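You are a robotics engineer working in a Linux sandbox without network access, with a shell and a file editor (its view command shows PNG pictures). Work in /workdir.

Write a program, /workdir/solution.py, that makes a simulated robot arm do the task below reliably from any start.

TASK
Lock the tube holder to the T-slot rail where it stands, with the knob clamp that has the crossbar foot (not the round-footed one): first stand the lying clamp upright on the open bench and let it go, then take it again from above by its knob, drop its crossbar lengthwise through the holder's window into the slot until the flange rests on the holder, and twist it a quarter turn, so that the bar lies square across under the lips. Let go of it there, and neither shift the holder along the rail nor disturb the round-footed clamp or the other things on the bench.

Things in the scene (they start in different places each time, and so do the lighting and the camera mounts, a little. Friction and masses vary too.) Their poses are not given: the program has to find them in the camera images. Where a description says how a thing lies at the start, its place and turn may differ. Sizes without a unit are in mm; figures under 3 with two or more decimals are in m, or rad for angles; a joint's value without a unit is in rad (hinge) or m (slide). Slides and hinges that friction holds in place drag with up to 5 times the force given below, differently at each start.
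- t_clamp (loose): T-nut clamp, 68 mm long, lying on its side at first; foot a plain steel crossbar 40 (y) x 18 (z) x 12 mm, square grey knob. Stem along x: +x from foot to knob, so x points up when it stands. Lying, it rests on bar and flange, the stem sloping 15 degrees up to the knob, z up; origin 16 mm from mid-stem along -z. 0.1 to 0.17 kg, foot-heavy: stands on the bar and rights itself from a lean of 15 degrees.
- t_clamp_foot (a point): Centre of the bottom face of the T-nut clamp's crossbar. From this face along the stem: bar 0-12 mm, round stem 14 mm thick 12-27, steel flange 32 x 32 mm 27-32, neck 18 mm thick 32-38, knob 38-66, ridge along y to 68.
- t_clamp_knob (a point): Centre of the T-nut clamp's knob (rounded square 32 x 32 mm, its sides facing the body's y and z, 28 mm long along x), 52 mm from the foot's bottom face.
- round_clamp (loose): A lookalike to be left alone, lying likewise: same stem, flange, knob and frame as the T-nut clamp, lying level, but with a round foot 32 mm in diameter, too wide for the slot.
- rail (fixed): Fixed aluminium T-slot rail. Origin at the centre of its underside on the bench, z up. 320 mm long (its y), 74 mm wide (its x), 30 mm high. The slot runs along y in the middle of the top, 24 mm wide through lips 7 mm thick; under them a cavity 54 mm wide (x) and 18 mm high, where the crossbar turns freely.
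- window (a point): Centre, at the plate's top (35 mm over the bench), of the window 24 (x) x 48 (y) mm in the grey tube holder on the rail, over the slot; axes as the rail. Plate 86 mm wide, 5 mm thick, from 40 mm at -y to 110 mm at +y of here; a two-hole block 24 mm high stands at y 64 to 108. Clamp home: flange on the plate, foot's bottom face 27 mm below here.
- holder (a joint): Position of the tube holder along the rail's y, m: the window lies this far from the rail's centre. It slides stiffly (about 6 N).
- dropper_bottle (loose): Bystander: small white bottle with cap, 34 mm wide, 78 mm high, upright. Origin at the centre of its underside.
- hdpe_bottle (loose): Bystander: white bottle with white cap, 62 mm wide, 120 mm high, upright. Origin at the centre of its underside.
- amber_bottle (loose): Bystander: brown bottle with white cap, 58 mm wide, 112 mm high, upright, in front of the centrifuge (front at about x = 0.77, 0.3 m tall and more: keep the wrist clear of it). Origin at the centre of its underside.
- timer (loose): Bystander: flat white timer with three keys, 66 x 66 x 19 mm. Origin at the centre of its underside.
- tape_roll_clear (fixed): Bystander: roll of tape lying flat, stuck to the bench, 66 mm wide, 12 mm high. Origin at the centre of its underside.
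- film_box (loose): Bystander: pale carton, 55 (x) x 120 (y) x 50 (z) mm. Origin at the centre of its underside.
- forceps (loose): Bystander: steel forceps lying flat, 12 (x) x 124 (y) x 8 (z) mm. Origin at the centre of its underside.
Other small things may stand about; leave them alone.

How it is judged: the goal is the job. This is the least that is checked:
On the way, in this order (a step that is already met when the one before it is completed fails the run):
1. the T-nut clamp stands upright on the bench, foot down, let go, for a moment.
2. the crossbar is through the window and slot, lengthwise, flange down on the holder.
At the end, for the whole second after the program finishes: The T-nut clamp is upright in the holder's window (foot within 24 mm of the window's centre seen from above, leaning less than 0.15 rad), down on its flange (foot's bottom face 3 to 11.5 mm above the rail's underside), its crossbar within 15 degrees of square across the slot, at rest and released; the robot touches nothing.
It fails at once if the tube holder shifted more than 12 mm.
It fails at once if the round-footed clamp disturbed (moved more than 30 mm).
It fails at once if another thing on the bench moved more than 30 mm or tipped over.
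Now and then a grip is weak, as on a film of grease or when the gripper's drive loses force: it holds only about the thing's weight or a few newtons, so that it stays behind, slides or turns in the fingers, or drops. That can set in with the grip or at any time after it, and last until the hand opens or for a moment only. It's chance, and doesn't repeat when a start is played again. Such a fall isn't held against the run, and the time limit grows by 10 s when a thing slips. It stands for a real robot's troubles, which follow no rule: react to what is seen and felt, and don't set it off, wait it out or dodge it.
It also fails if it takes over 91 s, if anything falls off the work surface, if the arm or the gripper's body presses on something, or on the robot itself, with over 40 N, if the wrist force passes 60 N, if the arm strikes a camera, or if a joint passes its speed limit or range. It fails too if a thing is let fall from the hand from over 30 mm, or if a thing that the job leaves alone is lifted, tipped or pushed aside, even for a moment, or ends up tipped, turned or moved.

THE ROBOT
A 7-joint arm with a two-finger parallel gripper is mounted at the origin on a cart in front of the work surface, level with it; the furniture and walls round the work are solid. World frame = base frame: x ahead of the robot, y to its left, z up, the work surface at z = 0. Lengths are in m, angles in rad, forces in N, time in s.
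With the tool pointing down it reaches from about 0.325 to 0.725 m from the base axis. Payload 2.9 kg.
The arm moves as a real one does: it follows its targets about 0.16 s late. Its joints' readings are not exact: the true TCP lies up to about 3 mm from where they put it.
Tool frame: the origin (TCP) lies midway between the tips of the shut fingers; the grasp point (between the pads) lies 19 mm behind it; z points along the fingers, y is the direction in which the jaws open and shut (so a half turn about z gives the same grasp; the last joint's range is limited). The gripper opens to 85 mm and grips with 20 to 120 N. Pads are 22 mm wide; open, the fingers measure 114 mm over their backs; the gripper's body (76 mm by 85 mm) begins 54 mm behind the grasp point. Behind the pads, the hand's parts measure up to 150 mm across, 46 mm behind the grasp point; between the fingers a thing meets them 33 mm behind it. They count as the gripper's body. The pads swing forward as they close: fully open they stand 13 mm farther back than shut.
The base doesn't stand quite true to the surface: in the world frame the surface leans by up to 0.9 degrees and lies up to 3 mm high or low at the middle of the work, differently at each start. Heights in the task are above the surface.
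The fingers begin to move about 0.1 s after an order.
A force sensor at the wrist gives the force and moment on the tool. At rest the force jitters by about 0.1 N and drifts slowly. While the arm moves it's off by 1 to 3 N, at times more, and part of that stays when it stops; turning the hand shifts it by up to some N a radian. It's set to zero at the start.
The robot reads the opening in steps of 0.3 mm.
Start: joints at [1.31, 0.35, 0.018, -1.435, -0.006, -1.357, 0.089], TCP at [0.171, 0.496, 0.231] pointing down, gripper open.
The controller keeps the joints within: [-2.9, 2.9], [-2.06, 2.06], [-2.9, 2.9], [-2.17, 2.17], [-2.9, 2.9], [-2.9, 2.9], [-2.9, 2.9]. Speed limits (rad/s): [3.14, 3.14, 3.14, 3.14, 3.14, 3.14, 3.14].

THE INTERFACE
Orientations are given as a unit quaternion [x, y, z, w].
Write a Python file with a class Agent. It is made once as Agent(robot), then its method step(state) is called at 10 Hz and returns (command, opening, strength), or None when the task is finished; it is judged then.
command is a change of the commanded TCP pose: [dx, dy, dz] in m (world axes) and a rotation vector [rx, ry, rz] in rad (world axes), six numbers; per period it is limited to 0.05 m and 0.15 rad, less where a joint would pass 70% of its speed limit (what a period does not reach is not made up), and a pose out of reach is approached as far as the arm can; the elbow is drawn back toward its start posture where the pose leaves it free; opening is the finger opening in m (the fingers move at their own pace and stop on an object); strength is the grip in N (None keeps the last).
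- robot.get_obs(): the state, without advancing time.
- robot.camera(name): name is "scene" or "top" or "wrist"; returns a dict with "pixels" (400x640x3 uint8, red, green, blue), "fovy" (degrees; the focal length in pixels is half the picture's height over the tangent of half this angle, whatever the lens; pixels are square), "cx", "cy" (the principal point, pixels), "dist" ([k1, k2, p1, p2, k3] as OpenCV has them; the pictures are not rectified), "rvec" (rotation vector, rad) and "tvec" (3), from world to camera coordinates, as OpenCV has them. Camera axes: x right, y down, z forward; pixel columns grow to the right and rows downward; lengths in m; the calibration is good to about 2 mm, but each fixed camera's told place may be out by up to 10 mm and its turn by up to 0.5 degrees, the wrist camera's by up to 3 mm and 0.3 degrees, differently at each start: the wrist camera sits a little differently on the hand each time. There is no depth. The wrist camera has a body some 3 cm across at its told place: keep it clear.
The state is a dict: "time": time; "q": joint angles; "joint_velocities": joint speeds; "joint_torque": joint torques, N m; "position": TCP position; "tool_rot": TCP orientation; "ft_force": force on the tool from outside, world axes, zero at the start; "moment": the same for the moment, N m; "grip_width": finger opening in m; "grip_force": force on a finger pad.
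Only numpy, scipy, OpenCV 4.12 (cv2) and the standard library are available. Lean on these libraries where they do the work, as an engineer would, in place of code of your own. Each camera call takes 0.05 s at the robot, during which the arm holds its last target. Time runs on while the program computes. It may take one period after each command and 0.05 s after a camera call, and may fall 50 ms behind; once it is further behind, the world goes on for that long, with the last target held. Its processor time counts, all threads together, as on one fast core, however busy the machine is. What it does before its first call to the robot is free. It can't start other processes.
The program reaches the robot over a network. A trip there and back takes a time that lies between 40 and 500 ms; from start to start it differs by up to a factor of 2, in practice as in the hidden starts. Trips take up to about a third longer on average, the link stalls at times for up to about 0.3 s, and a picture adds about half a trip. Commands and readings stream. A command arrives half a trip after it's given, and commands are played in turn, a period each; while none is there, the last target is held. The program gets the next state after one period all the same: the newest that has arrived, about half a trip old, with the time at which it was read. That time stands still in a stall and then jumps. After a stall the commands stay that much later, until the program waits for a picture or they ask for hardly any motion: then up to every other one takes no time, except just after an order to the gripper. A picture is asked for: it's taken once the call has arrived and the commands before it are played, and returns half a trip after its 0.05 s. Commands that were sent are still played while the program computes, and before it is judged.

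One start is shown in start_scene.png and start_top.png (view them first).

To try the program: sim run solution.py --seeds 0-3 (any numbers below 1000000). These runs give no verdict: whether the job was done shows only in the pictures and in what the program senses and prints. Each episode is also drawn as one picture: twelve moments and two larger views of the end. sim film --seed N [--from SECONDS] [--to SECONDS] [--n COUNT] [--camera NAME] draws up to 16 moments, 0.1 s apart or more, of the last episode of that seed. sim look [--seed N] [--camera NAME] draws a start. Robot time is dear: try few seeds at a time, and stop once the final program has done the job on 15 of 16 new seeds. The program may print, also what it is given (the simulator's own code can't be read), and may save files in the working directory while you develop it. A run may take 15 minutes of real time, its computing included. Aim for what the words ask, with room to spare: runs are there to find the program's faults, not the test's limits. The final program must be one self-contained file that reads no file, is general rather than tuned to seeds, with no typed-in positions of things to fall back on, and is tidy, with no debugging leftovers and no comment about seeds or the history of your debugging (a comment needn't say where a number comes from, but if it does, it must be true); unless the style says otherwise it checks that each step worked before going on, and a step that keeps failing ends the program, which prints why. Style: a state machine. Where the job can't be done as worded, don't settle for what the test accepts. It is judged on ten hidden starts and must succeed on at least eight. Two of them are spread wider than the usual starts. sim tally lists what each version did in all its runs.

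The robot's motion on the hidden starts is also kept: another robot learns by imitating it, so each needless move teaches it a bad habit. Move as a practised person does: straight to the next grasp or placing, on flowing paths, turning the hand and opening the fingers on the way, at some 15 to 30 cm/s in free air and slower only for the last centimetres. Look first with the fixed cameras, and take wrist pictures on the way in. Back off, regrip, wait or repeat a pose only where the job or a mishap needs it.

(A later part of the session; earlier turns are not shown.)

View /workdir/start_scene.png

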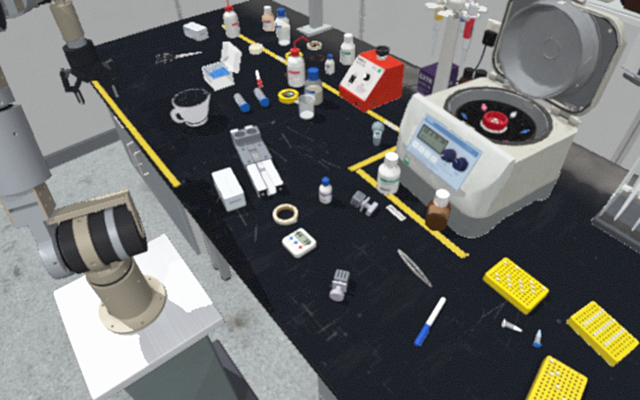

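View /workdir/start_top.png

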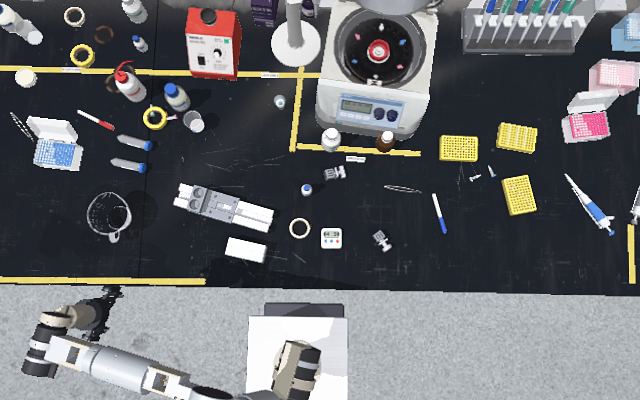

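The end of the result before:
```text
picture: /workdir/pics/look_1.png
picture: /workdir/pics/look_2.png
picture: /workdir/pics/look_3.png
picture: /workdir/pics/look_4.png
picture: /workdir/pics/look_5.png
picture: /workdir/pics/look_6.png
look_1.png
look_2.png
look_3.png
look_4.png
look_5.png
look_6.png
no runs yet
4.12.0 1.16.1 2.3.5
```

```bash
cd /workdir; python3 -c "
import cv2,numpy as np
I=[cv2.imread(f'pics/look_{i}.png') for i in range(1,7)]
print([i.shape for i in I])
cv2.imwrite('m.png',np.vstack([np.hstack(I[0:2]),np.hstack(I[2:4]),np.hstack(I[4:6])]))"
```

View /workdir/m.png

```text
[(400, 640, 3), (400, 640, 3), (400, 640, 3), (400, 640, 3), (400, 640, 3), (400, 640, 3)]
```

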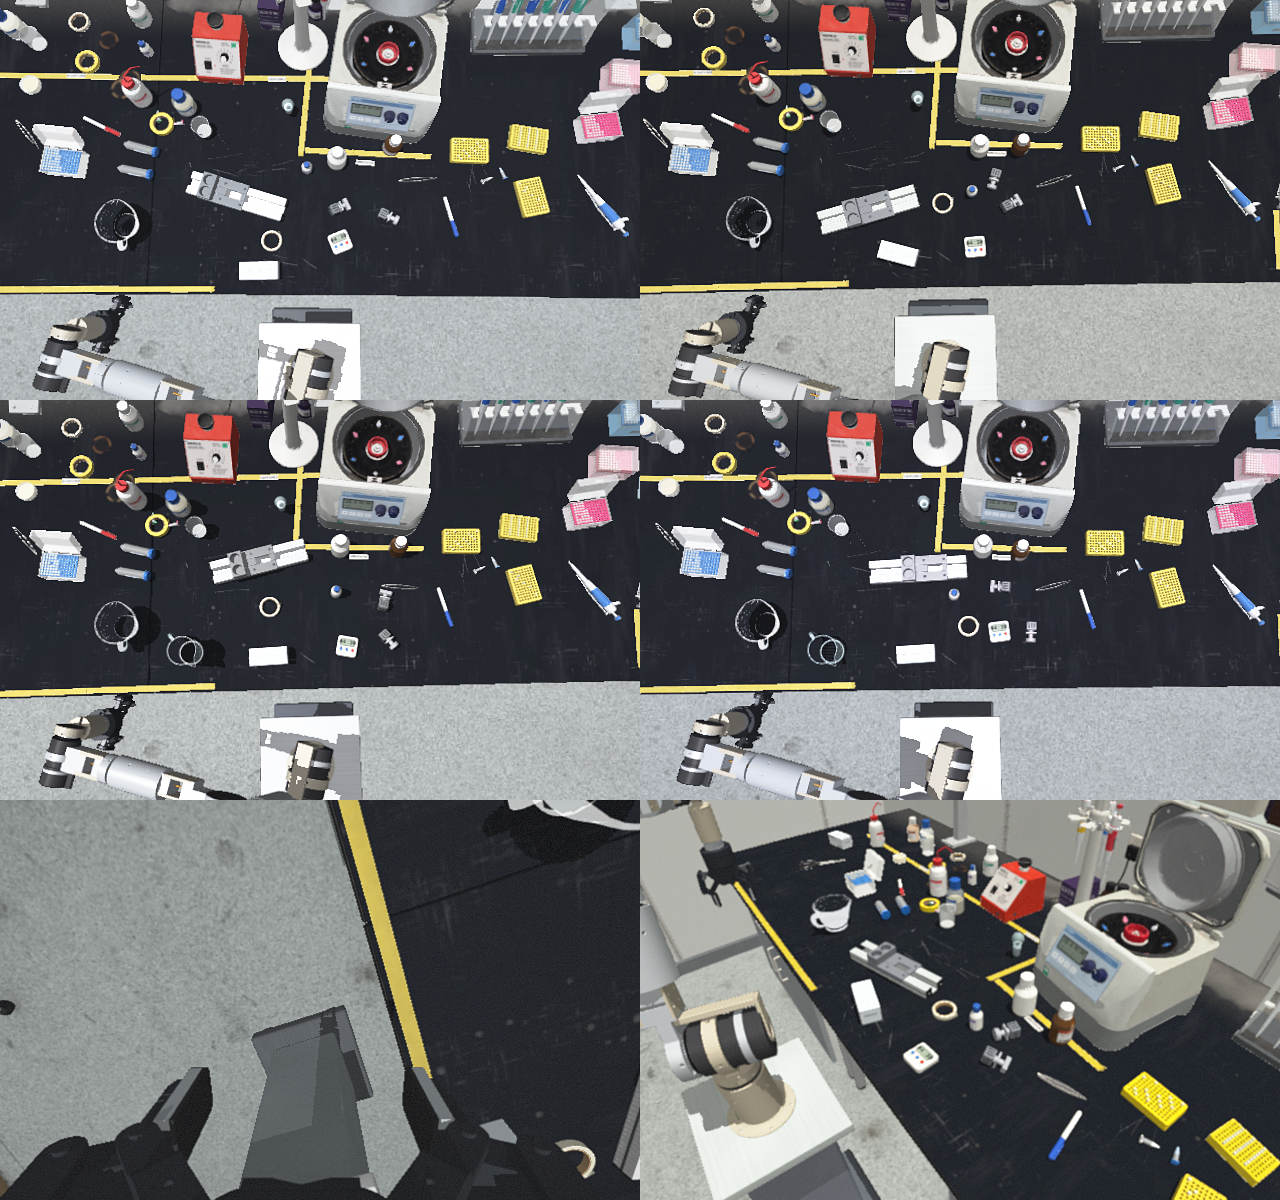

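```bash
cd /workdir; mkdir -p dev data; cat > dev/explore.py <<'E'
import numpy as np, pickle
from scipy.spatial.transform import Rotation as R
def down(yaw,tx=0,ty=0):
    return R.from_rotvec([tx,ty,0])*R.from_euler('z',yaw)*R.from_euler('x',np.pi)
class Agent:
    def __init__(s,robot):
        s.r=robot; s.log=[]; s.pics=[]; s.g=s.run()
    def pic(s,n):
        c=s.r.camera(n); c['name']=n; c['obs']=s.r.get_obs(); c['cmd']=(s.p.copy(),s.R.as_quat()); s.pics.append(c)
    def go(s,p,Rt,pics=False):
        p0,R0=s.p.copy(),s.R; rv=(Rt*R0.inv()).as_rotvec(); p=np.array(p)
        n=int(max(np.linalg.norm(p-p0)/0.02,np.linalg.norm(rv)/0.07,4))+1
        for i in range(1,n+1):
            u=i/n; u=u*u*(3-2*u); pn=p0+(p-p0)*u; Rn=R.from_rotvec(rv*u)*R0
            c=np.r_[pn-s.p,(Rn*s.R.inv()).as_rotvec()]; s.p,s.R=pn,Rn
            if pics and i==n//2: s.pic('wrist')
            yield c,s.o,40
        for i in range(3): yield np.zeros(6),s.o,40
        s.pic('wrist')
    def run(s):
        s.p=np.array(s.s['position']); s.R=R.from_quat(s.s['tool_rot']); s.o=0.085
        print(s.s, s.R.as_matrix())
        for n in('top','scene','wrist'):
            s.pic(n); c=s.pics[-1]; print({k:v for k,v in c.items() if k not in('pixels','obs')})
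        Rc=R.from_rotvec(c['rvec']).inv(); pc=-Rc.apply(c['tvec'])
        print(s.R.inv().apply(pc-s.p),(s.R.inv()*Rc).as_matrix())
        M=s.R.as_matrix(); y0=np.arctan2(M[1,0],M[0,0])-1.22
        yield from s.go([0.5,0.2,0.22],down(y0),True)
        yield from s.go([0.52,0.21,0.12],down(y0-0.3))
        s.o=0.032
        yield from s.go([0.48,0.0,0.22],down(y0))
        s.o=0.06
        yield from s.go([0.47,-0.17,0.2],down(y0))
        s.o=0.085
        yield from s.go([0.47,-0.25,0.1],down(y0-0.6))
        yield from s.go([0.47,-0.3,0.12],down(y0-1.57,0.6,0))
        yield from s.go([0.46,-0.1,0.14],down(y0,0,-0.5))
        s.o=0
        yield from s.go([0.48,-0.1,0.16],down(y0+0.8,-0.4,0.2))
        s.pic('top'); s.pic('scene')
        pickle.dump((s.log,s.pics),open('/workdir/data/ex0.pkl','wb'))
    def step(s,st):
        s.s=st; o=next(s.g,None); s.log.append((st,s.p.copy(),s.R.as_quat())); return o
E
time sim run dev/explore.py --seeds 0
```

```bash
cd /workdir; mkdir -p looks; time for s in $(seq 0 47); do for c in top scene; do f=$(sim look --seed $s --camera $c | awk '{print $2}'); mv $f looks/${c}_$s.png; done; done; ls looks | wc -l; sim tally
```

```text
seed 0: ran (20.64 s)
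  peaks (forces smoothed over 0.04 s; joint_speed as a share of its limit): {'wrist_N': 2.29, 'joint_speed': 0.26}
  printed:
    {'time': 0.0, 'q': array([ 1.30732754e+00,  3.49789519e-01,  2.22691166e-02, -1.43474587e+00,
           -1.06300932e-03, -1.35572061e+00,  9.08089119e-02]), 'joint_velocities': array([-1.44372999e-03, -1.03539277e-03, -1.24661008e-03,  8.80363860e-04,
           -2.22077375e-06,  1.60992091e-03,  3.47324040e-05]), 'joint_torque': array([-3.98800523e-01, -3.53358211e+01, -1.52970018e+00,  1.72138596e+01,
           -1.16868928e+00, -8.94610467e-02,  1.50206890e-02]), 'position': array([0.16891816, 0.49762956, 0.23076317]), 'tool_rot': array([ 0.81454568,  0.58008962, -0.00160971, -0.00296242]), 'ft_force': array([0., 0., 0.]), 'moment': array([-0.00348258, -0.00225266, -0.00523835]), 'grip_force': 0.0, 'grip_width': 0.085536} [[ 3.26986889e-01  9.45009449e-01 -6.05929633e-03]
     [ 9.45028524e-01 -3.26974520e-01  2.95849881e-03]
     [ 8.14573826e-04 -6.69359819e-03 -9.99977266e-01]]
    {'fovy': 43.5097812536657, 'cx': 319.85663259463735, 'cy': 205.6905183283528, 'dist': array([0.04003208, 0.        , 0.        , 0.        , 0.        ]), 'rvec': array([ 2.13606981, -2.13768472,  0.16037683]), 'tvec': array([-0.03140547,  0.52605604,  1.5747838 ]), 'name': 'top', 'cmd': (array([0.16891816, 0.49762956, 0.23076317]), array([ 0.81454568,  0.58008962, -0.00160971, -0.00296242]))}
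    {'fovy': 52.64364595500651, 'cx': 317.83230027744133, 'cy': 202.81163420833172, 'dist': array([-0.07413557,  0.        ,  0.        ,  0.        ,  0.        ]), 'rvec': array([ 2.20757144, -0.76399483,  0.28959518]), 'tvec': array([-0.42855186,  0.2238977 ,  0.9197775 ]), 'name': 'scene', 'cmd': (array([0.16891816, 0.49762956, 0.23076317]), array([ 0.81454568,  0.58008962, -0.00160971, -0.00296242]))}
    {'fovy': 62.059858834884174, 'cx': 317.5808151053708, 'cy': 198.49626594436003, 'dist': array([0.0080481, 0.       , 0.       , 0.       , 0.       ]), 'rvec': array([-2.78486203,  0.46979855,  0.08627588]), 'tvec': array([4.37170494e-04, 4.58183086e-01, 5.46363002e-01]), 'name': 'wrist', 'cmd': (array([0.16891816, 0.49762956, 0.23076317]), array([ 0.81454568,  0.58008962, -0.00160971, -0.00296242]))}
    [ 0.08206167  0.00569552 -0.14261677] [[-2.27858136e-03 -9.48415624e-01 -3.17021470e-01]
     [ 9.99997352e-01 -2.05877936e-03 -1.02831146e-03]
     [ 3.22589395e-04 -3.17022974e-01  9.48417804e-01]]
seed 0 drawn, picture: /workdir/pics/film_1_0.png
1 run

real	0m24.842s
user	0m0.020s
sys	0m0.008s
```

```text
96
version 1, dev/explore.py: 1 runs, on seeds 0; peak wrist force 2 N, highest fall 0 mm, largest shift of a thing to be left alone 0 mm
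The program as it stands hasn't run.

real	2m40.039s
user	0m2.446s
sys	0m0.678s
```

```bash
cd /workdir; python3 -c "
import cv2,numpy as np,pickle
log,pics=pickle.load(open('data/ex0.pkl','rb'))
I=[p['pixels'][:,:,::-1] for p in pics[3:]]
I.append(I[0]*0)
cv2.imwrite('m.png',np.vstack([np.hstack(I[i:i+3]) for i in range(0,12,3)]))
T=[cv2.putText(cv2.imread(f'looks/top_{s}.png')[100:300,140:460].copy(),str(s),(5,190),0,.5,(0,255,0)) for s in range(48)]
cv2.imwrite('m2.png',np.vstack([np.hstack(T[i:i+6]) for i in range(0,48,6)]))
"
```

View /workdir/m.png

View /workdir/m2.png

View /workdir/pics/film_1_0.png

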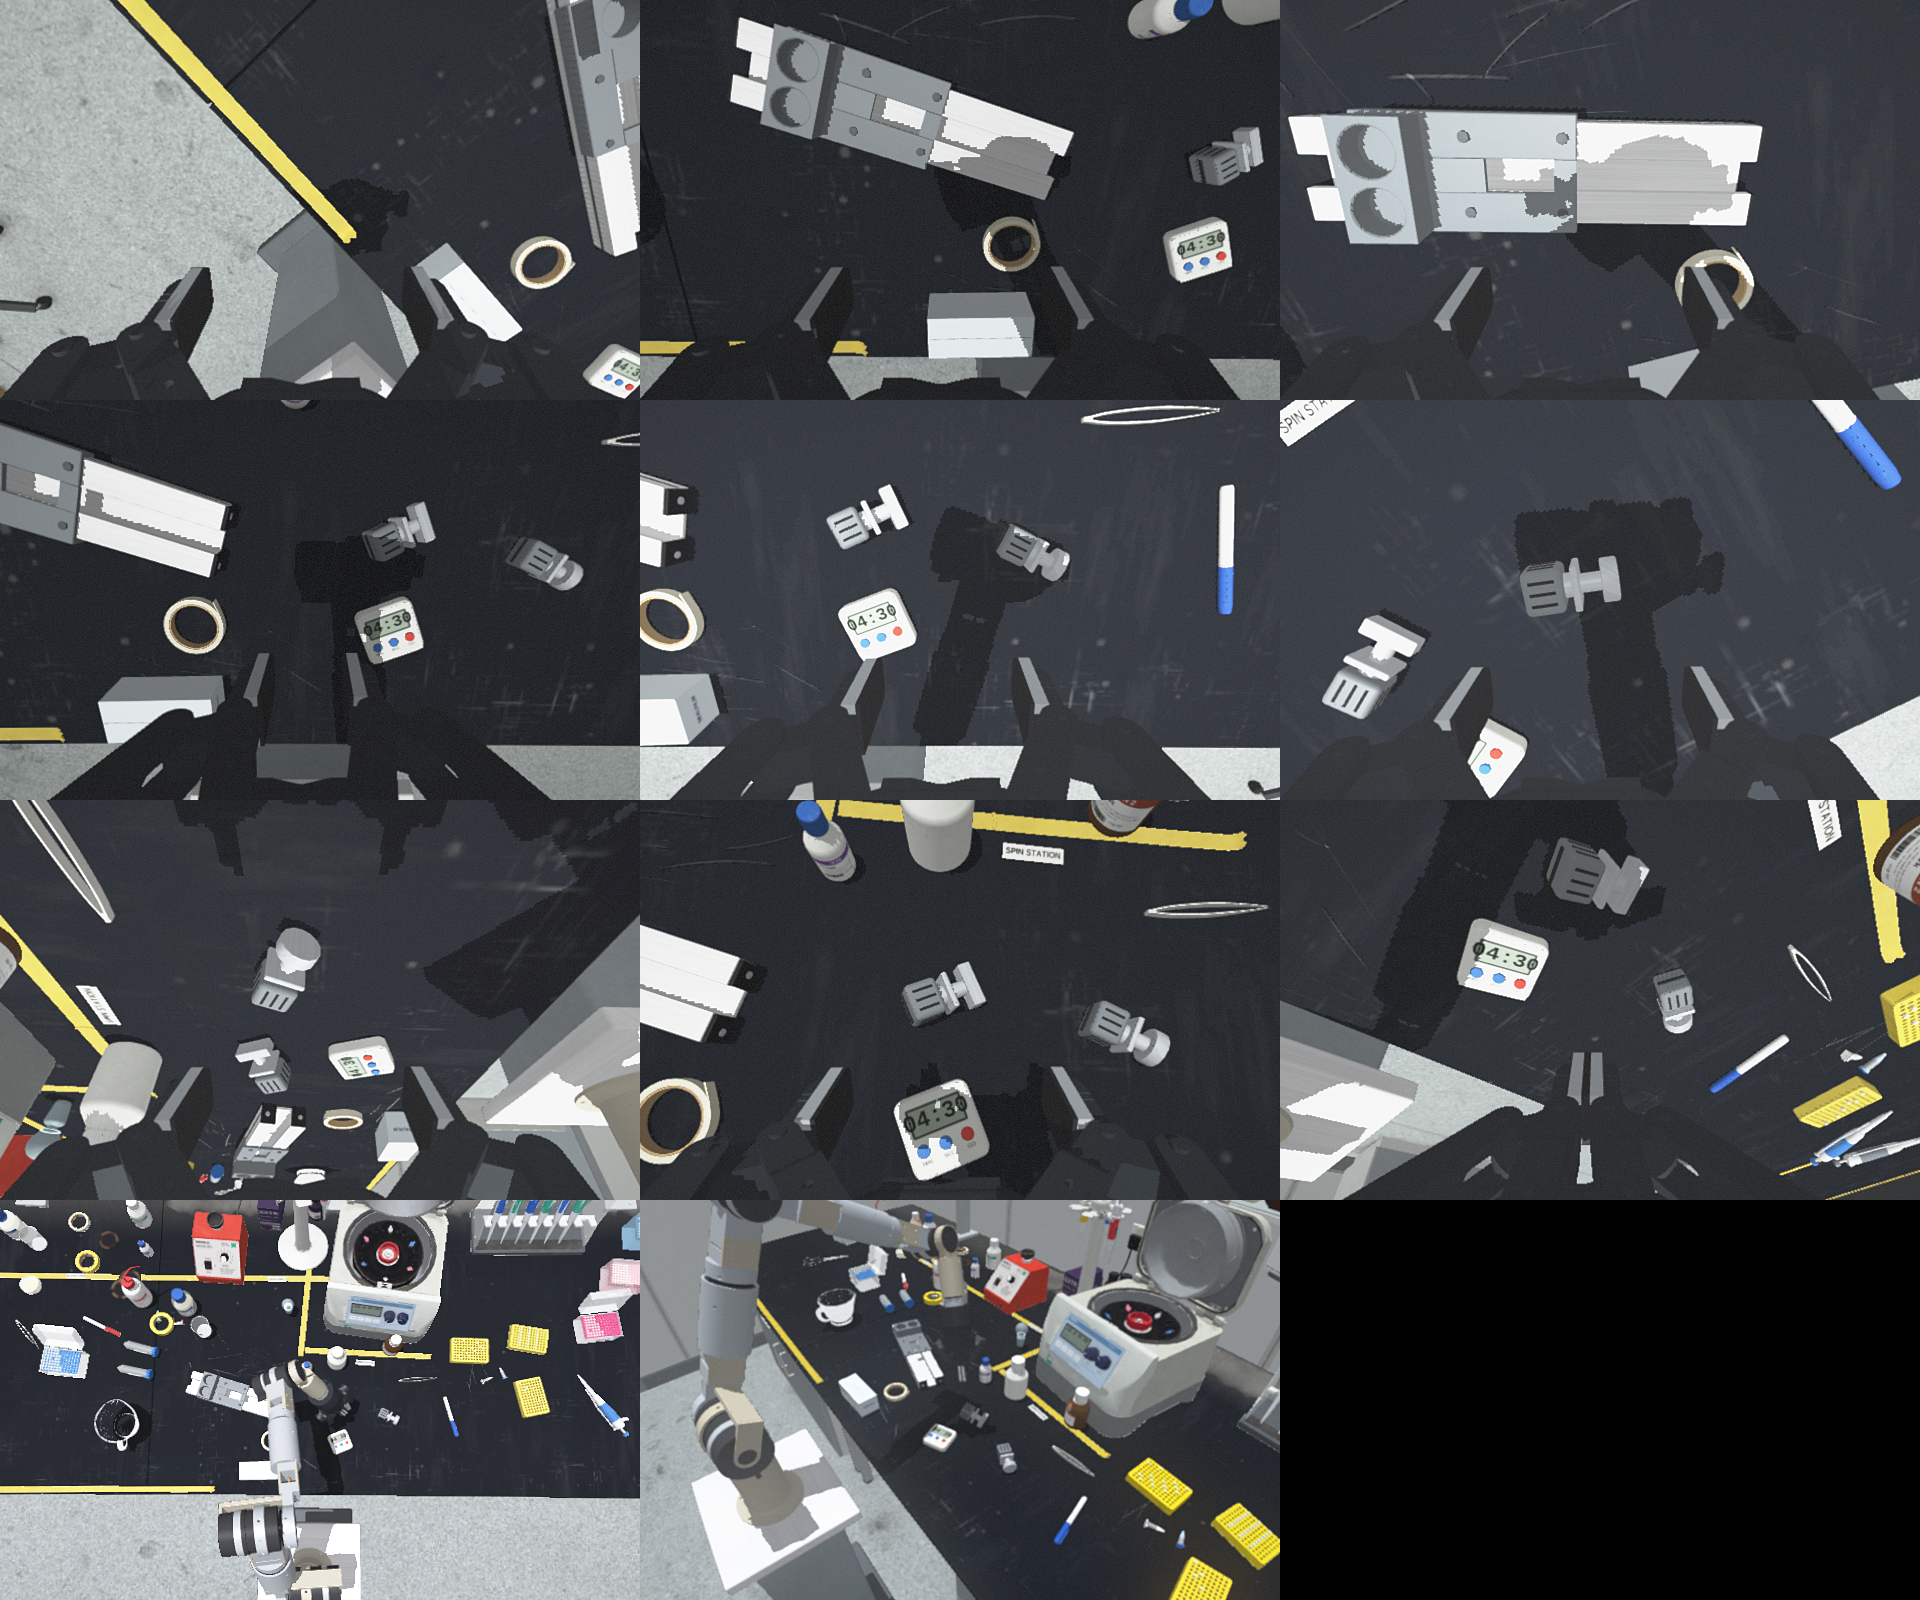

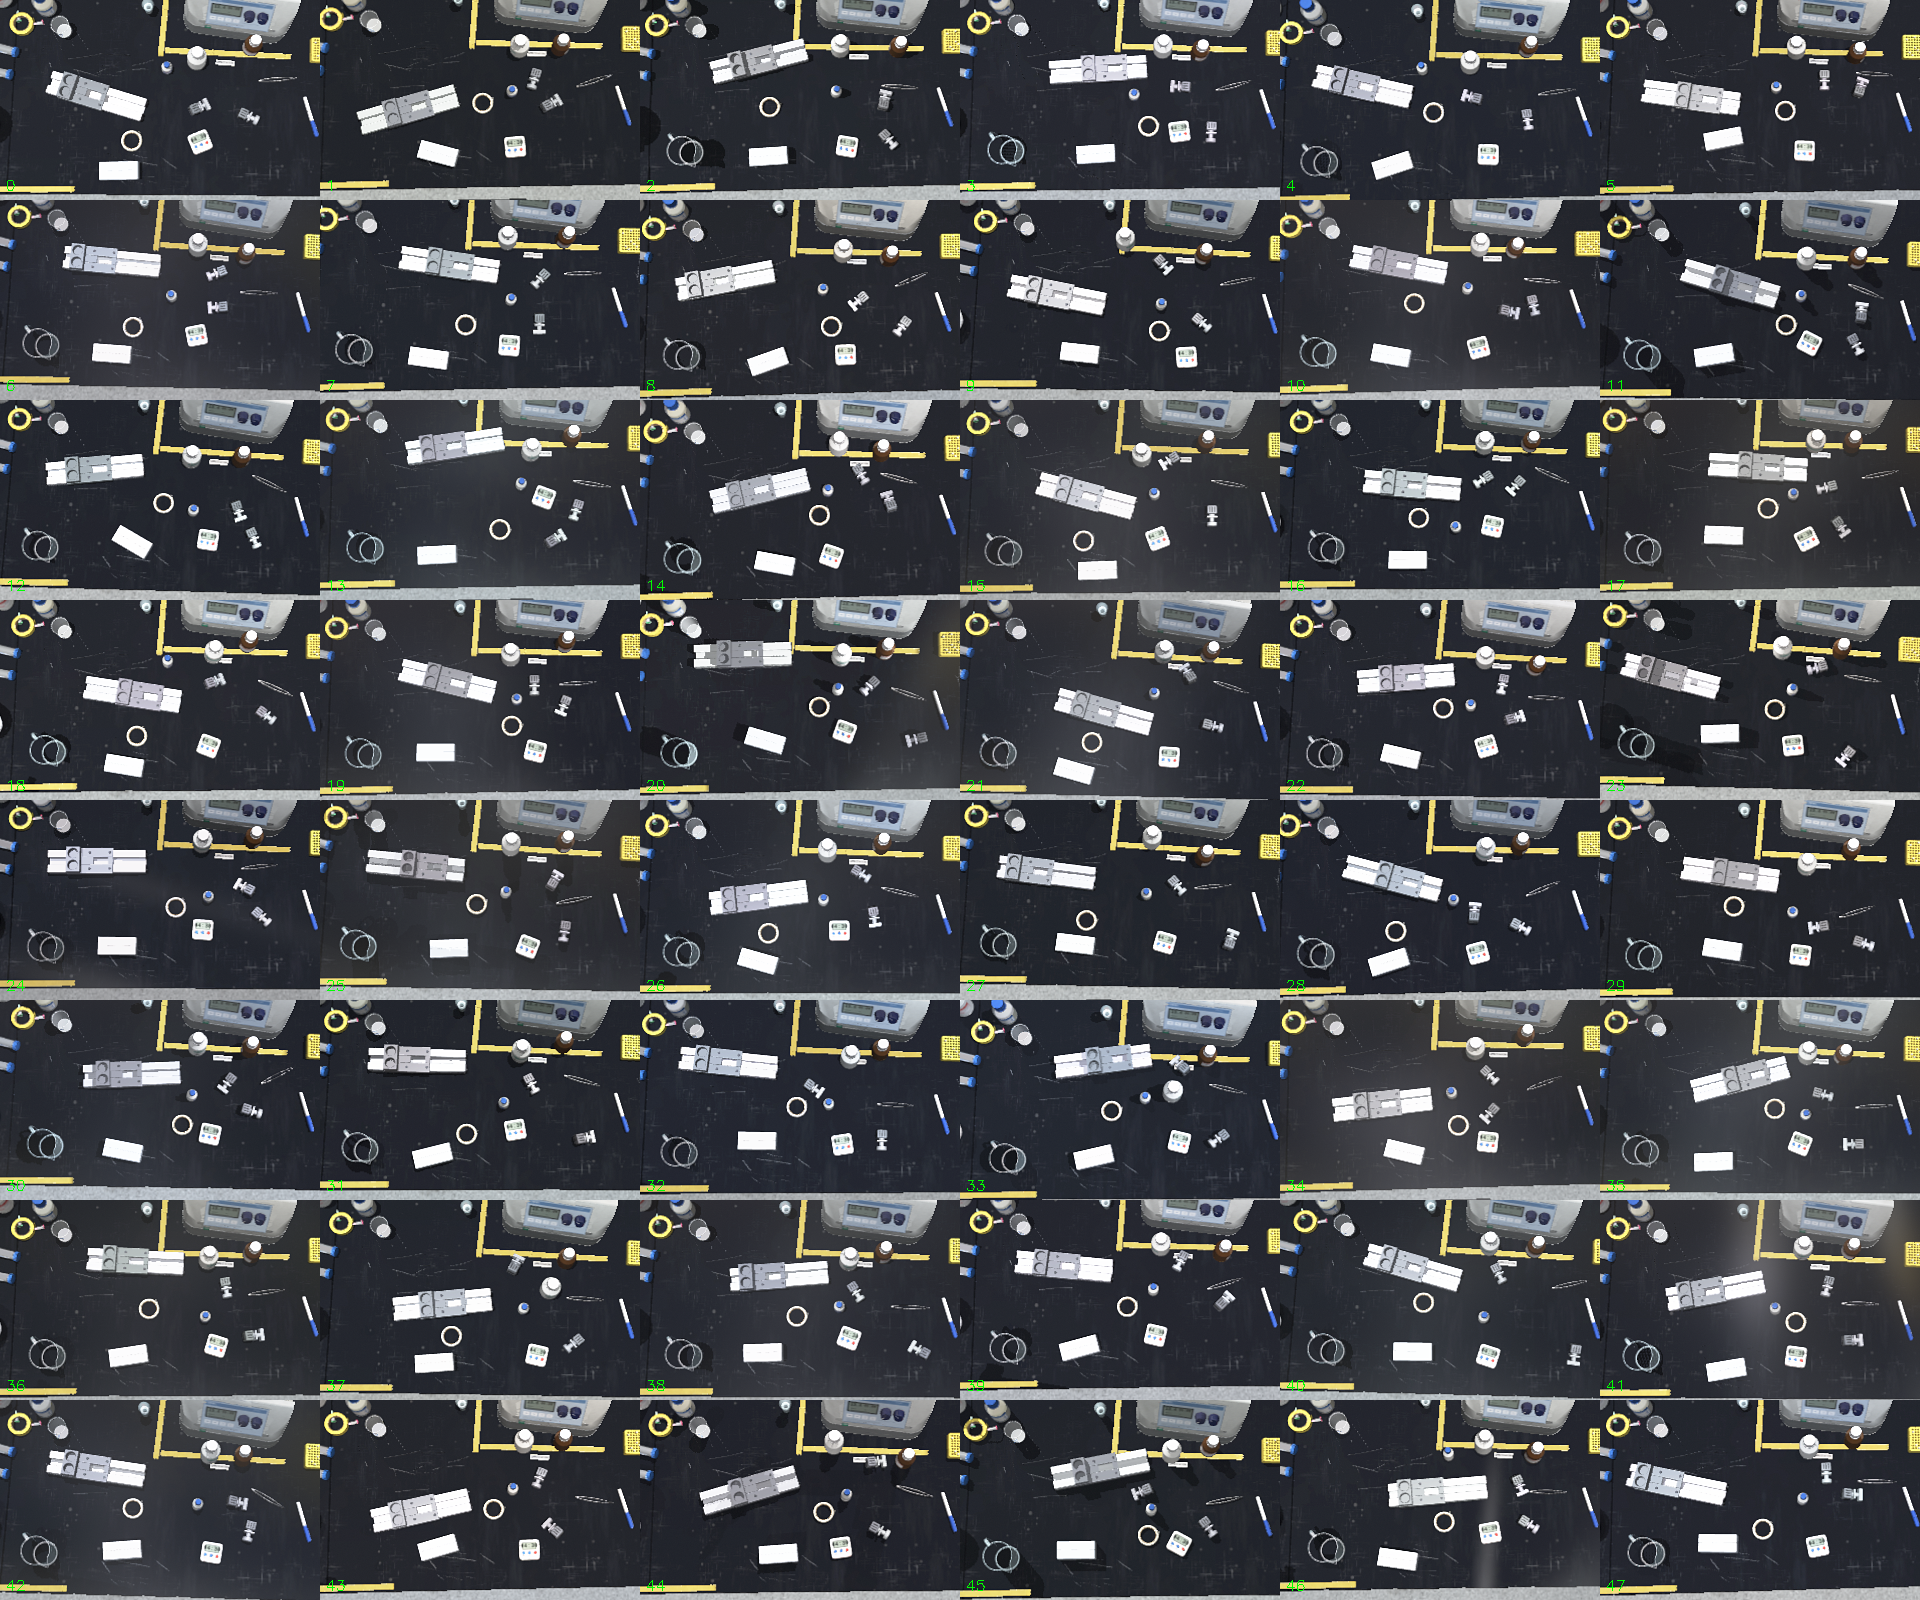

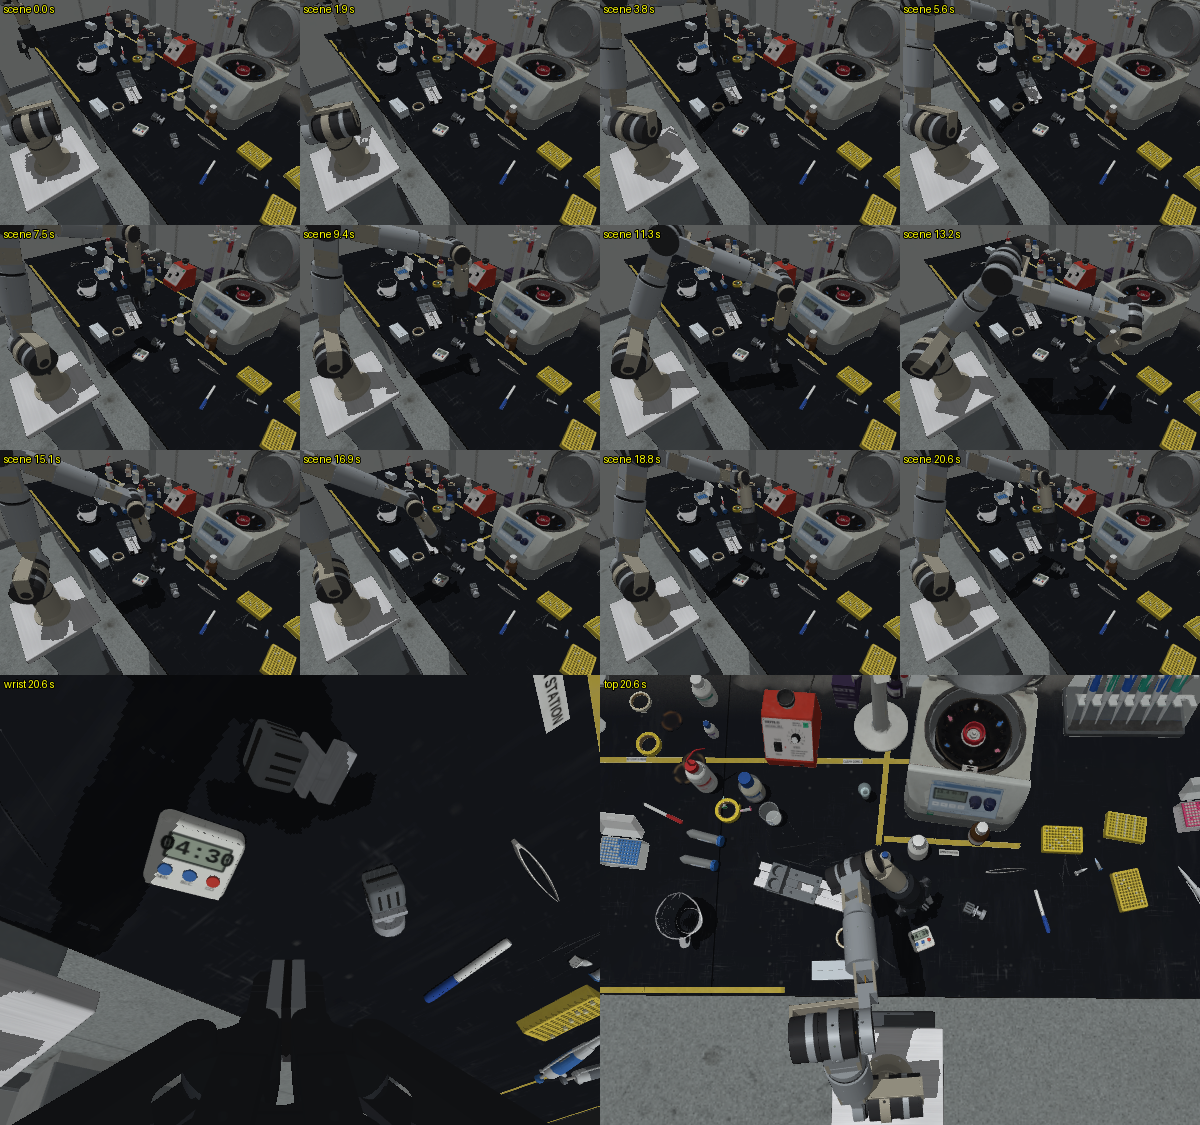

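```bash
cd /workdir; cat > dev/kin.py <<'E'
import numpy as np,pickle
from scipy.spatial.transform import Rotation as R
from scipy.optimize import least_squares
np.set_printoptions(precision=4,suppress=True,linewidth=170)
log,pics=pickle.load(open('data/ex0.pkl','rb'))
Q=np.array([l[0]['q'] for l in log]);P=np.array([l[0]['position'] for l in log]);RR=R.from_quat([l[0]['tool_rot'] for l in log])
print(Q.min(0),Q.max(0))
import itertools
best=[]
for sg in itertools.product([1,-1],repeat=6):
    sg=(1,)+sg
    M=R.identity(len(Q))
    for i in range(7): M=M*R.from_euler('zy'[i%2],sg[i]*Q[:,i])
    E=M.inv()*RR; m=E.mean(); best.append(((m.inv()*E).magnitude().max(),sg,m.as_rotvec()))
best.sort(key=lambda b:b[0]); print(best[:2])
sg=best[0][1]
M=R.identity(len(Q)); A=[M.as_matrix()]
for i in range(7):
    M=M*R.from_euler('zy'[i%2],sg[i]*Q[:,i]); A.append(M.as_matrix())
A=np.concatenate(A,2).reshape(-1,24)
x=np.linalg.lstsq(A,P.ravel(),rcond=1e-6)[0]; print(x.reshape(8,3),np.abs(A@x-P.ravel()).max())
for c in pics:
    Rc=R.from_rotvec(c['rvec']).inv(); pc=-Rc.apply(c['tvec'])
    if c['name']!='wrist': print(c['name'],pc); continue
    Rt=R.from_quat(c['obs']['tool_rot']); 
    print(c['obs']['time'],Rt.inv().apply(pc-c['obs']['position']),(Rt.inv()*Rc).as_rotvec(), c['obs']['position']-c['cmd'][0],c['obs']['grip_width'],list(c.keys()) if c is pics[2] else '')
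for l in log[:75]: print(round(l[0]['time'],3),l[0]['position'],l[1],l[0]['ft_force'],l[0]['moment'],round(l[0]['grip_width'],4))
E
python3 dev/kin.py
python3 -c "
import cv2,numpy as np,pickle
log,pics=pickle.load(open('data/ex0.pkl','rb'))
I=[p['pixels'][:,:,::-1] for p in pics[3:]]
def c(i,x,y,h=70): return cv2.resize(np.uint8(255*(I[i][y-h:y+h,x-h:x+h]/255.)**.7),(560,560),interpolation=cv2.INTER_CUBIC)
cv2.imwrite('m.png',np.vstack([np.hstack([c(5,90,265),c(5,290,185),c(8,320,75)]),np.hstack([c(7,305,195),c(2,240,170),c(3,305,290)])]))"
```

View /workdir/m.png

```text
[-0.7645  0.0412 -0.2645 -2.1586 -0.3939 -1.6785 -0.5193] [ 1.3106  0.8174  0.1457 -1.0607  0.4077 -0.4486  0.7966]
[(np.float64(7.185634806148999e-16), (1, 1, 1, -1, 1, -1, 1), array([ 0.    , -0.    ,  3.1416])), (np.float64(0.44286716089925937), (1, 1, -1, -1, 1, -1, 1), array([ 0.0356,  0.086 , -3.0017]))]
[[-0.      0.      0.1139]
 [ 0.      0.0328  0.1139]
 [-0.      0.0328  0.2119]
 [ 0.     -0.0285  0.2119]
 [ 0.     -0.0285  0.1927]
 [-0.     -0.0263  0.1927]
 [-0.     -0.0263  0.1564]
 [ 0.     -0.      0.1564]] 1.0547118733938987e-15
top [ 0.2742 -0.0425  1.6373]
scene [ 0.0446 -0.6908  0.775 ]
0.875 [ 0.082   0.0057 -0.1425] [-0.253  -0.254   1.5581] [0.     0.0001 0.0001] 0.085536 ['pixels', 'fovy', 'cx', 'cy', 'dist', 'rvec', 'tvec', 'name', 'obs', 'cmd']
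2.2417 [ 0.081  -0.025  -0.1432] [-0.2586 -0.243   1.4905] [-0.0276  0.0264  0.0017] 0.084942 
4.225 [ 0.0814  0.0063 -0.143 ] [-0.2511 -0.2554  1.5587] [ 0.002   0.     -0.0005] 0.084942 
5.475 [ 0.0819  0.0053 -0.1443] [-0.2521 -0.2519  1.5551] [ 0.0019 -0.0002  0.0015] 0.084942 
7.35 [ 0.0819  0.0079 -0.1416] [-0.2536 -0.2556  1.5628] [ 0.0022 -0.0005  0.0002] 0.032076 
8.9417 [ 0.0806  0.008  -0.1429] [-0.2546 -0.2537  1.5632] [0.0021 0.0004 0.0006] 0.059994 
10.5167 [ 0.0826  0.0086 -0.1444] [-0.2515 -0.2513  1.5612] [ 0.0026 -0.0008  0.    ] 0.084942 
12.8417 [ 0.0835  0.0083 -0.144 ] [-0.2487 -0.2553  1.562 ] [0.0053 0.0024 0.0002] 0.084942 
16.225 [ 0.0826  0.0054 -0.1431] [-0.2519 -0.2533  1.5571] [ 0.0019 -0.0008  0.0021] 0.084942 
18.6083 [ 0.0824  0.0053 -0.1426] [-0.2497 -0.2533  1.559 ] [ 0.0025 -0.0016  0.0007] 0.0 
top [ 0.2742 -0.0425  1.6373]
scene [ 0.0446 -0.6908  0.775 ]
0.0 [0.1689 0.4976 0.2308] [0.1707 0.496  0.2307] [0. 0. 0.] [-0.0035 -0.0023 -0.0052] 0.0855
0.958 [0.169  0.4977 0.2309] [0.176  0.4913 0.2305] [-0.0793 -0.0363  0.104 ] [ 0.0062  0.0094 -0.0028] 0.0855
1.092 [0.1689 0.4977 0.2309] [0.1843 0.4838 0.2303] [0.0294 0.0214 0.0004] [0.0018 0.0036 0.0007] 0.0855
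1.2 [0.169  0.4977 0.2309] [0.1955 0.4738 0.2299] [ 0.0979  0.0628 -0.3617] [-0.0035  0.0014 -0.0037] 0.0849
1.283 [0.1694 0.4974 0.2317] [0.2091 0.4615 0.2295] [-0.2736  0.058   0.0549] [-0.0004  0.0204  0.002 ] 0.0849
1.367 [0.1705 0.4963 0.2332] [0.2248 0.4474 0.2289] [-1.7057  1.3396  0.2008] [0.0308 0.104  0.0047] 0.0849
1.467 [0.1792 0.4894 0.2328] [0.2423 0.4317 0.2284] [-0.0883  0.2194 -0.2847] [0.0117 0.0083 0.0079] 0.0849
1.6 [0.1945 0.4763 0.2316] [0.2612 0.4147 0.2278] [-0.1801  1.0408 -0.0121] [ 0.025   0.0185 -0.0046] 0.0849
1.667 [0.203  0.4686 0.2311] [0.2813 0.3966 0.2271] [ 0.0491  0.0851 -0.1281] [ 0.0388  0.0312 -0.0024] 0.0849
1.767 [0.2175 0.4556 0.2303] [0.3023 0.3778 0.2264] [-0.4568  1.3793 -0.7471] [ 0.0125  0.0227 -0.0113] 0.0849
1.9 [0.2398 0.4357 0.2295] [0.3237 0.3585 0.2257] [ 0.2798 -0.0162 -0.0954] [0.0069 0.0001 0.0071] 0.0849
2.358 [0.3058 0.3736 0.2277] [0.3452 0.3391 0.225 ] [ 0.1546 -2.4704  0.0434] [-0.1823 -0.0115 -0.0033] 0.0849
2.425 [0.3037 0.3763 0.2271] [0.3667 0.3199 0.2243] [ 0.8939 -0.6824 -0.4564] [-0.0312 -0.0512 -0.0134] 0.0849
2.55 [0.3006 0.3803 0.2267] [0.3876 0.3011 0.2237] [-0.9341  0.7562 -0.7675] [0.0623 0.0752 0.0063] 0.0849
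2.625 [0.3072 0.3744 0.2272] [0.4077 0.283  0.223 ] [-0.8673  0.7526 -0.0918] [0.083  0.0869 0.0159] 0.0849
2.75 [0.3288 0.3536 0.2275] [0.4267 0.2659 0.2224] [ 0.6827  0.9563 -0.545 ] [-0.0001  0.0141 -0.0037] 0.0849
2.85 [0.3482 0.3344 0.2258] [0.4442 0.2502 0.2218] [ 0.3311 -0.859   0.3067] [0.0063 0.0106 0.0049] 0.0849
2.908 [0.3604 0.3236 0.2254] [0.4599 0.2361 0.2213] [ 0.6659 -0.5133 -0.3659] [ 0.0087 -0.0135 -0.0166] 0.0849
3.025 [0.3851 0.3026 0.2247] [0.4734 0.2239 0.2209] [ 0.1276 -1.1358  1.148 ] [ 0.0069 -0.0087 -0.0014] 0.0849
3.15 [0.4103 0.2807 0.2239] [0.4846 0.2139 0.2205] [ 0.5703 -0.0466 -0.4435] [-0.0148  0.0008 -0.005 ] 0.0849
3.208 [0.4213 0.2708 0.2235] [0.4929 0.2064 0.2202] [ 0.0007 -0.8363 -0.1249] [-0.0107 -0.0129 -0.0011] 0.0849
3.358 [0.4473 0.2471 0.2228] [0.4982 0.2016 0.2201] [ 0.2421 -1.1412 -0.4753] [-0.0176 -0.0205  0.0081] 0.0849
3.425 [0.4578 0.2375 0.2224] [0.5  0.2  0.22] [-0.0705 -0.3662  0.3091] [-0.0192 -0.0207 -0.0041] 0.0849
3.558 [0.4763 0.2194 0.2219] [0.5  0.2  0.22] [ 0.9078 -1.2068 -0.5885] [-0.0182 -0.021  -0.0127] 0.0849
3.633 [0.4852 0.2095 0.2218] [0.5  0.2  0.22] [-0.023  -0.5676 -1.321 ] [-0.0157 -0.0263 -0.011 ] 0.0849
3.75 [0.4948 0.2013 0.2217] [0.5  0.2  0.22] [ 0.5817 -0.3946 -0.4103] [-0.0089 -0.0294 -0.002 ] 0.0849
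3.85 [0.499  0.1993 0.221 ] [0.5015 0.2007 0.2126] [ 0.6782 -0.603   0.0477] [-0.0212 -0.0237 -0.0064] 0.0849
4.292 [0.5021 0.2001 0.2194] [0.5052 0.2026 0.1941] [ 0.2558 -0.0682 -0.2063] [ 0.0017 -0.0119 -0.0093] 0.0849
4.433 [0.502  0.2007 0.2193] [0.51  0.205 0.17 ] [ 0.1703 -0.0975 -0.2244] [-0.001  -0.0099 -0.0006] 0.0849
4.525 [0.5017 0.2016 0.2192] [0.5148 0.2074 0.1459] [ 0.1812 -0.1864 -0.0374] [-0.0032 -0.0061  0.0073] 0.0849
4.633 [0.5037 0.2031 0.2157] [0.5185 0.2093 0.1274] [0.1993 0.3196 1.2291] [ 0.0366  0.0055 -0.002 ] 0.0849
4.725 [0.5069 0.202  0.204 ] [0.52 0.21 0.12] [ 0.2371 -0.5436  0.6082] [-0.0125  0.0101  0.0168] 0.0849
4.825 [0.511  0.2033 0.1857] [0.52 0.21 0.12] [ 0.4677 -0.4442 -0.3447] [-0.0157 -0.007  -0.0072] 0.0849
4.933 [0.5154 0.2063 0.1627] [0.52 0.21 0.12] [ 0.888   0.6312 -0.0072] [ 0.0088 -0.0072  0.0049] 0.0849
5.0 [0.5179 0.2074 0.1494] [0.52 0.21 0.12] [ 0.992  -0.6939 -0.82  ] [ 0.0135 -0.0012 -0.0188] 0.0849
5.133 [0.5212 0.2085 0.132 ] [0.5192 0.2059 0.122 ] [-0.2833 -0.6162 -1.4236] [ 0.0039 -0.0105 -0.0026] 0.0849
5.533 [0.522  0.2094 0.1212] [0.517  0.1944 0.1274] [ 0.4449 -0.5752 -0.1271] [ 0.0015 -0.0109 -0.0118] 0.0849
5.675 [0.5221 0.209  0.1209] [0.5138 0.1772 0.1356] [ 0.4897 -0.4264  0.0071] [-0.008  -0.0301  0.0009] 0.0849
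5.775 [0.5217 0.2081 0.1202] [0.5096 0.1556 0.1459] [ 0.3979 -0.3294  0.0405] [-0.0033 -0.0083  0.0075] 0.0826
5.867 [0.5207 0.2047 0.1188] [0.505  0.131  0.1576] [ 0.1395 -0.1714 -0.6357] [0.0354 0.0161 0.0106] 0.0704
5.958 [0.52   0.1971 0.1225] [0.5   0.105 0.17 ] [ 1.3698  0.5024 -0.3243] [ 0.0457 -0.0614 -0.0079] 0.0573
6.033 [0.519  0.1873 0.1281] [0.495  0.079  0.1824] [ 0.773  -0.3615  0.3259] [-0.0208 -0.0321 -0.0034] 0.046
6.167 [0.515  0.1666 0.1383] [0.4904 0.0544 0.1941] [-0.0257 -0.1185  0.1933] [ 0.0288 -0.0251 -0.0063] 0.0321
6.267 [0.5114 0.145  0.1488] [0.4862 0.0328 0.2044] [-0.6581 -0.5715 -0.2132] [ 0.0105 -0.0133 -0.0065] 0.0321
6.375 [0.5067 0.119  0.1615] [0.483  0.0156 0.2126] [ 0.7428 -0.3866 -0.3581] [ 0.0116 -0.0064  0.    ] 0.0321
6.475 [0.5021 0.0944 0.1736] [0.4808 0.0041 0.218 ] [-0.2129 -0.3103  0.1573] [-0.0074 -0.001  -0.0124] 0.0321
6.567 [0.4978 0.0724 0.1845] [0.48 0.   0.22] [-0.6302 -1.1791 -0.2666] [-0.0054 -0.0081 -0.0044] 0.0321
6.675 [0.4932 0.0474 0.1964] [0.48 0.   0.22] [ 0.4202 -0.6286  0.4469] [-0.016  -0.0066 -0.0023] 0.0321
6.775 [0.4895 0.0265 0.2056] [0.48 0.   0.22] [ 0.0833 -0.6706  0.0989] [-0.0045 -0.0264  0.0029] 0.0321
6.867 [0.4864 0.0094 0.2117] [0.48 0.   0.22] [ 0.2801 -1.7148  0.9654] [-0.1141  0.0075  0.0114] 0.0321
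6.958 [0.4833 0.0015 0.2155] [ 0.4797 -0.0058  0.2193] [ 0.0994 -0.4705  0.0323] [-0.0059 -0.0314 -0.0059] 0.0321
7.458 [0.4822 0.0012 0.2205] [ 0.4787 -0.0215  0.2175] [ 0.3536 -0.2454 -0.1478] [-0.0038 -0.0141 -0.0022] 0.0321
7.567 [0.4822 0.0019 0.2205] [ 0.4774 -0.0441  0.2148] [ 0.5072 -0.1152 -0.2368] [-0.0023 -0.0045 -0.0072] 0.0321
7.667 [ 0.4823 -0.0005  0.2206] [ 0.4758 -0.0709  0.2117] [ 0.2985  0.3765 -0.4526] [ 0.045  -0.0127 -0.0166] 0.0345
7.775 [ 0.4816 -0.008   0.2201] [ 0.4742 -0.0991  0.2083] [ 0.4426  0.642  -0.0324] [ 0.041  -0.0407 -0.0006] 0.0502
7.85 [ 0.481  -0.0173  0.2191] [ 0.4726 -0.1259  0.2052] [0.9037 0.458  0.3349] [ 0.0456 -0.0178 -0.0083] 0.0597
7.958 [ 0.4803 -0.036   0.2183] [ 0.4713 -0.1485  0.2025] [ 0.1065  0.4896 -0.1342] [ 0.0226 -0.0055  0.0027] 0.06
8.067 [ 0.4791 -0.0604  0.2171] [ 0.4703 -0.1642  0.2007] [-0.193   0.3989  0.2063] [-0.009   0.0006  0.005 ] 0.06
8.167 [ 0.4763 -0.0861  0.2132] [ 0.47 -0.17  0.2 ] [-0.4755 -0.2263  0.4063] [ 0.0098 -0.0134  0.0026] 0.06
8.267 [ 0.4727 -0.1121  0.2086] [ 0.47 -0.17  0.2 ] [ 0.4324 -0.3428 -0.4559] [-0.0087 -0.0062 -0.0076] 0.06
8.358 [ 0.471  -0.1345  0.206 ] [ 0.47 -0.17  0.2 ] [ 0.1093 -1.6977  0.0024] [ 0.     -0.0165 -0.0035] 0.06
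8.467 [ 0.4681 -0.1584  0.2036] [ 0.47 -0.17  0.2 ] [-0.5936 -2.6825 -0.1926] [-0.1517  0.0139 -0.0142] 0.06
8.517 [ 0.4672 -0.1658  0.2031] [ 0.47   -0.1727  0.1966] [-0.6915 -1.2441  0.1625] [-0.1022  0.0462  0.0065] 0.06
9.05 [ 0.4729 -0.1679  0.2004] [ 0.47   -0.1801  0.1874] [-0.1196 -0.7371 -0.0569] [-0.0173 -0.0054  0.0137] 0.06
9.142 [ 0.4735 -0.1669  0.2004] [ 0.47   -0.1907  0.1741] [0.6144 0.2107 0.0891] [ 0.0355 -0.0357 -0.0017] 0.06
9.267 [ 0.4731 -0.1697  0.1999] [ 0.47   -0.2034  0.1583] [ 0.601  -0.0736  0.3263] [ 0.0154 -0.0264 -0.0087] 0.0624
9.358 [ 0.4736 -0.1728  0.1984] [ 0.47   -0.2166  0.1417] [0.5273 0.3846 0.3534] [ 0.0029 -0.0169 -0.0113] 0.0751
9.442 [ 0.4748 -0.177   0.1947] [ 0.47   -0.2293  0.1259] [-0.0684  0.3317  1.526 ] [0.0254 0.0201 0.0081] 0.0846
9.558 [ 0.4757 -0.1867  0.1833] [ 0.47   -0.2399  0.1126] [ 0.6254 -0.1835  0.1728] [ 0.0257 -0.0042 -0.0057] 0.0849
9.658 [ 0.4757 -0.1977  0.1696] [ 0.47   -0.2473  0.1034] [ 0.9789 -0.9754  0.721 ] [-0.003  -0.0069 -0.0148] 0.0849
9.758 [ 0.4758 -0.21    0.1541] [ 0.47 -0.25  0.1 ] [ 0.7913 -0.3831  0.1673] [ 0.0055 -0.0068 -0.0058] 0.0849
9.825 [ 0.4757 -0.2185  0.1436] [ 0.47 -0.25  0.1 ] [ 0.8793 -0.2922 -0.1997] [-0.0016 -0.0048  0.0038] 0.0849
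9.958 [ 0.4754 -0.234   0.1241] [ 0.47 -0.25  0.1 ] [-0.4513 -0.6315 -0.9478] [-0.0291 -0.024  -0.0197] 0.0849
10.025 [ 0.4749 -0.2405  0.1161] [ 0.47 -0.25  0.1 ] [ 0.1485  0.5014 -1.5681] [-0.0149 -0.0159  0.0019] 0.0849
10.15 [ 0.4733 -0.2503  0.1064] [ 0.47   -0.2505  0.1002] [ 0.4941  0.0975 -0.9832] [-0.0164 -0.031  -0.012 ] 0.0849
```

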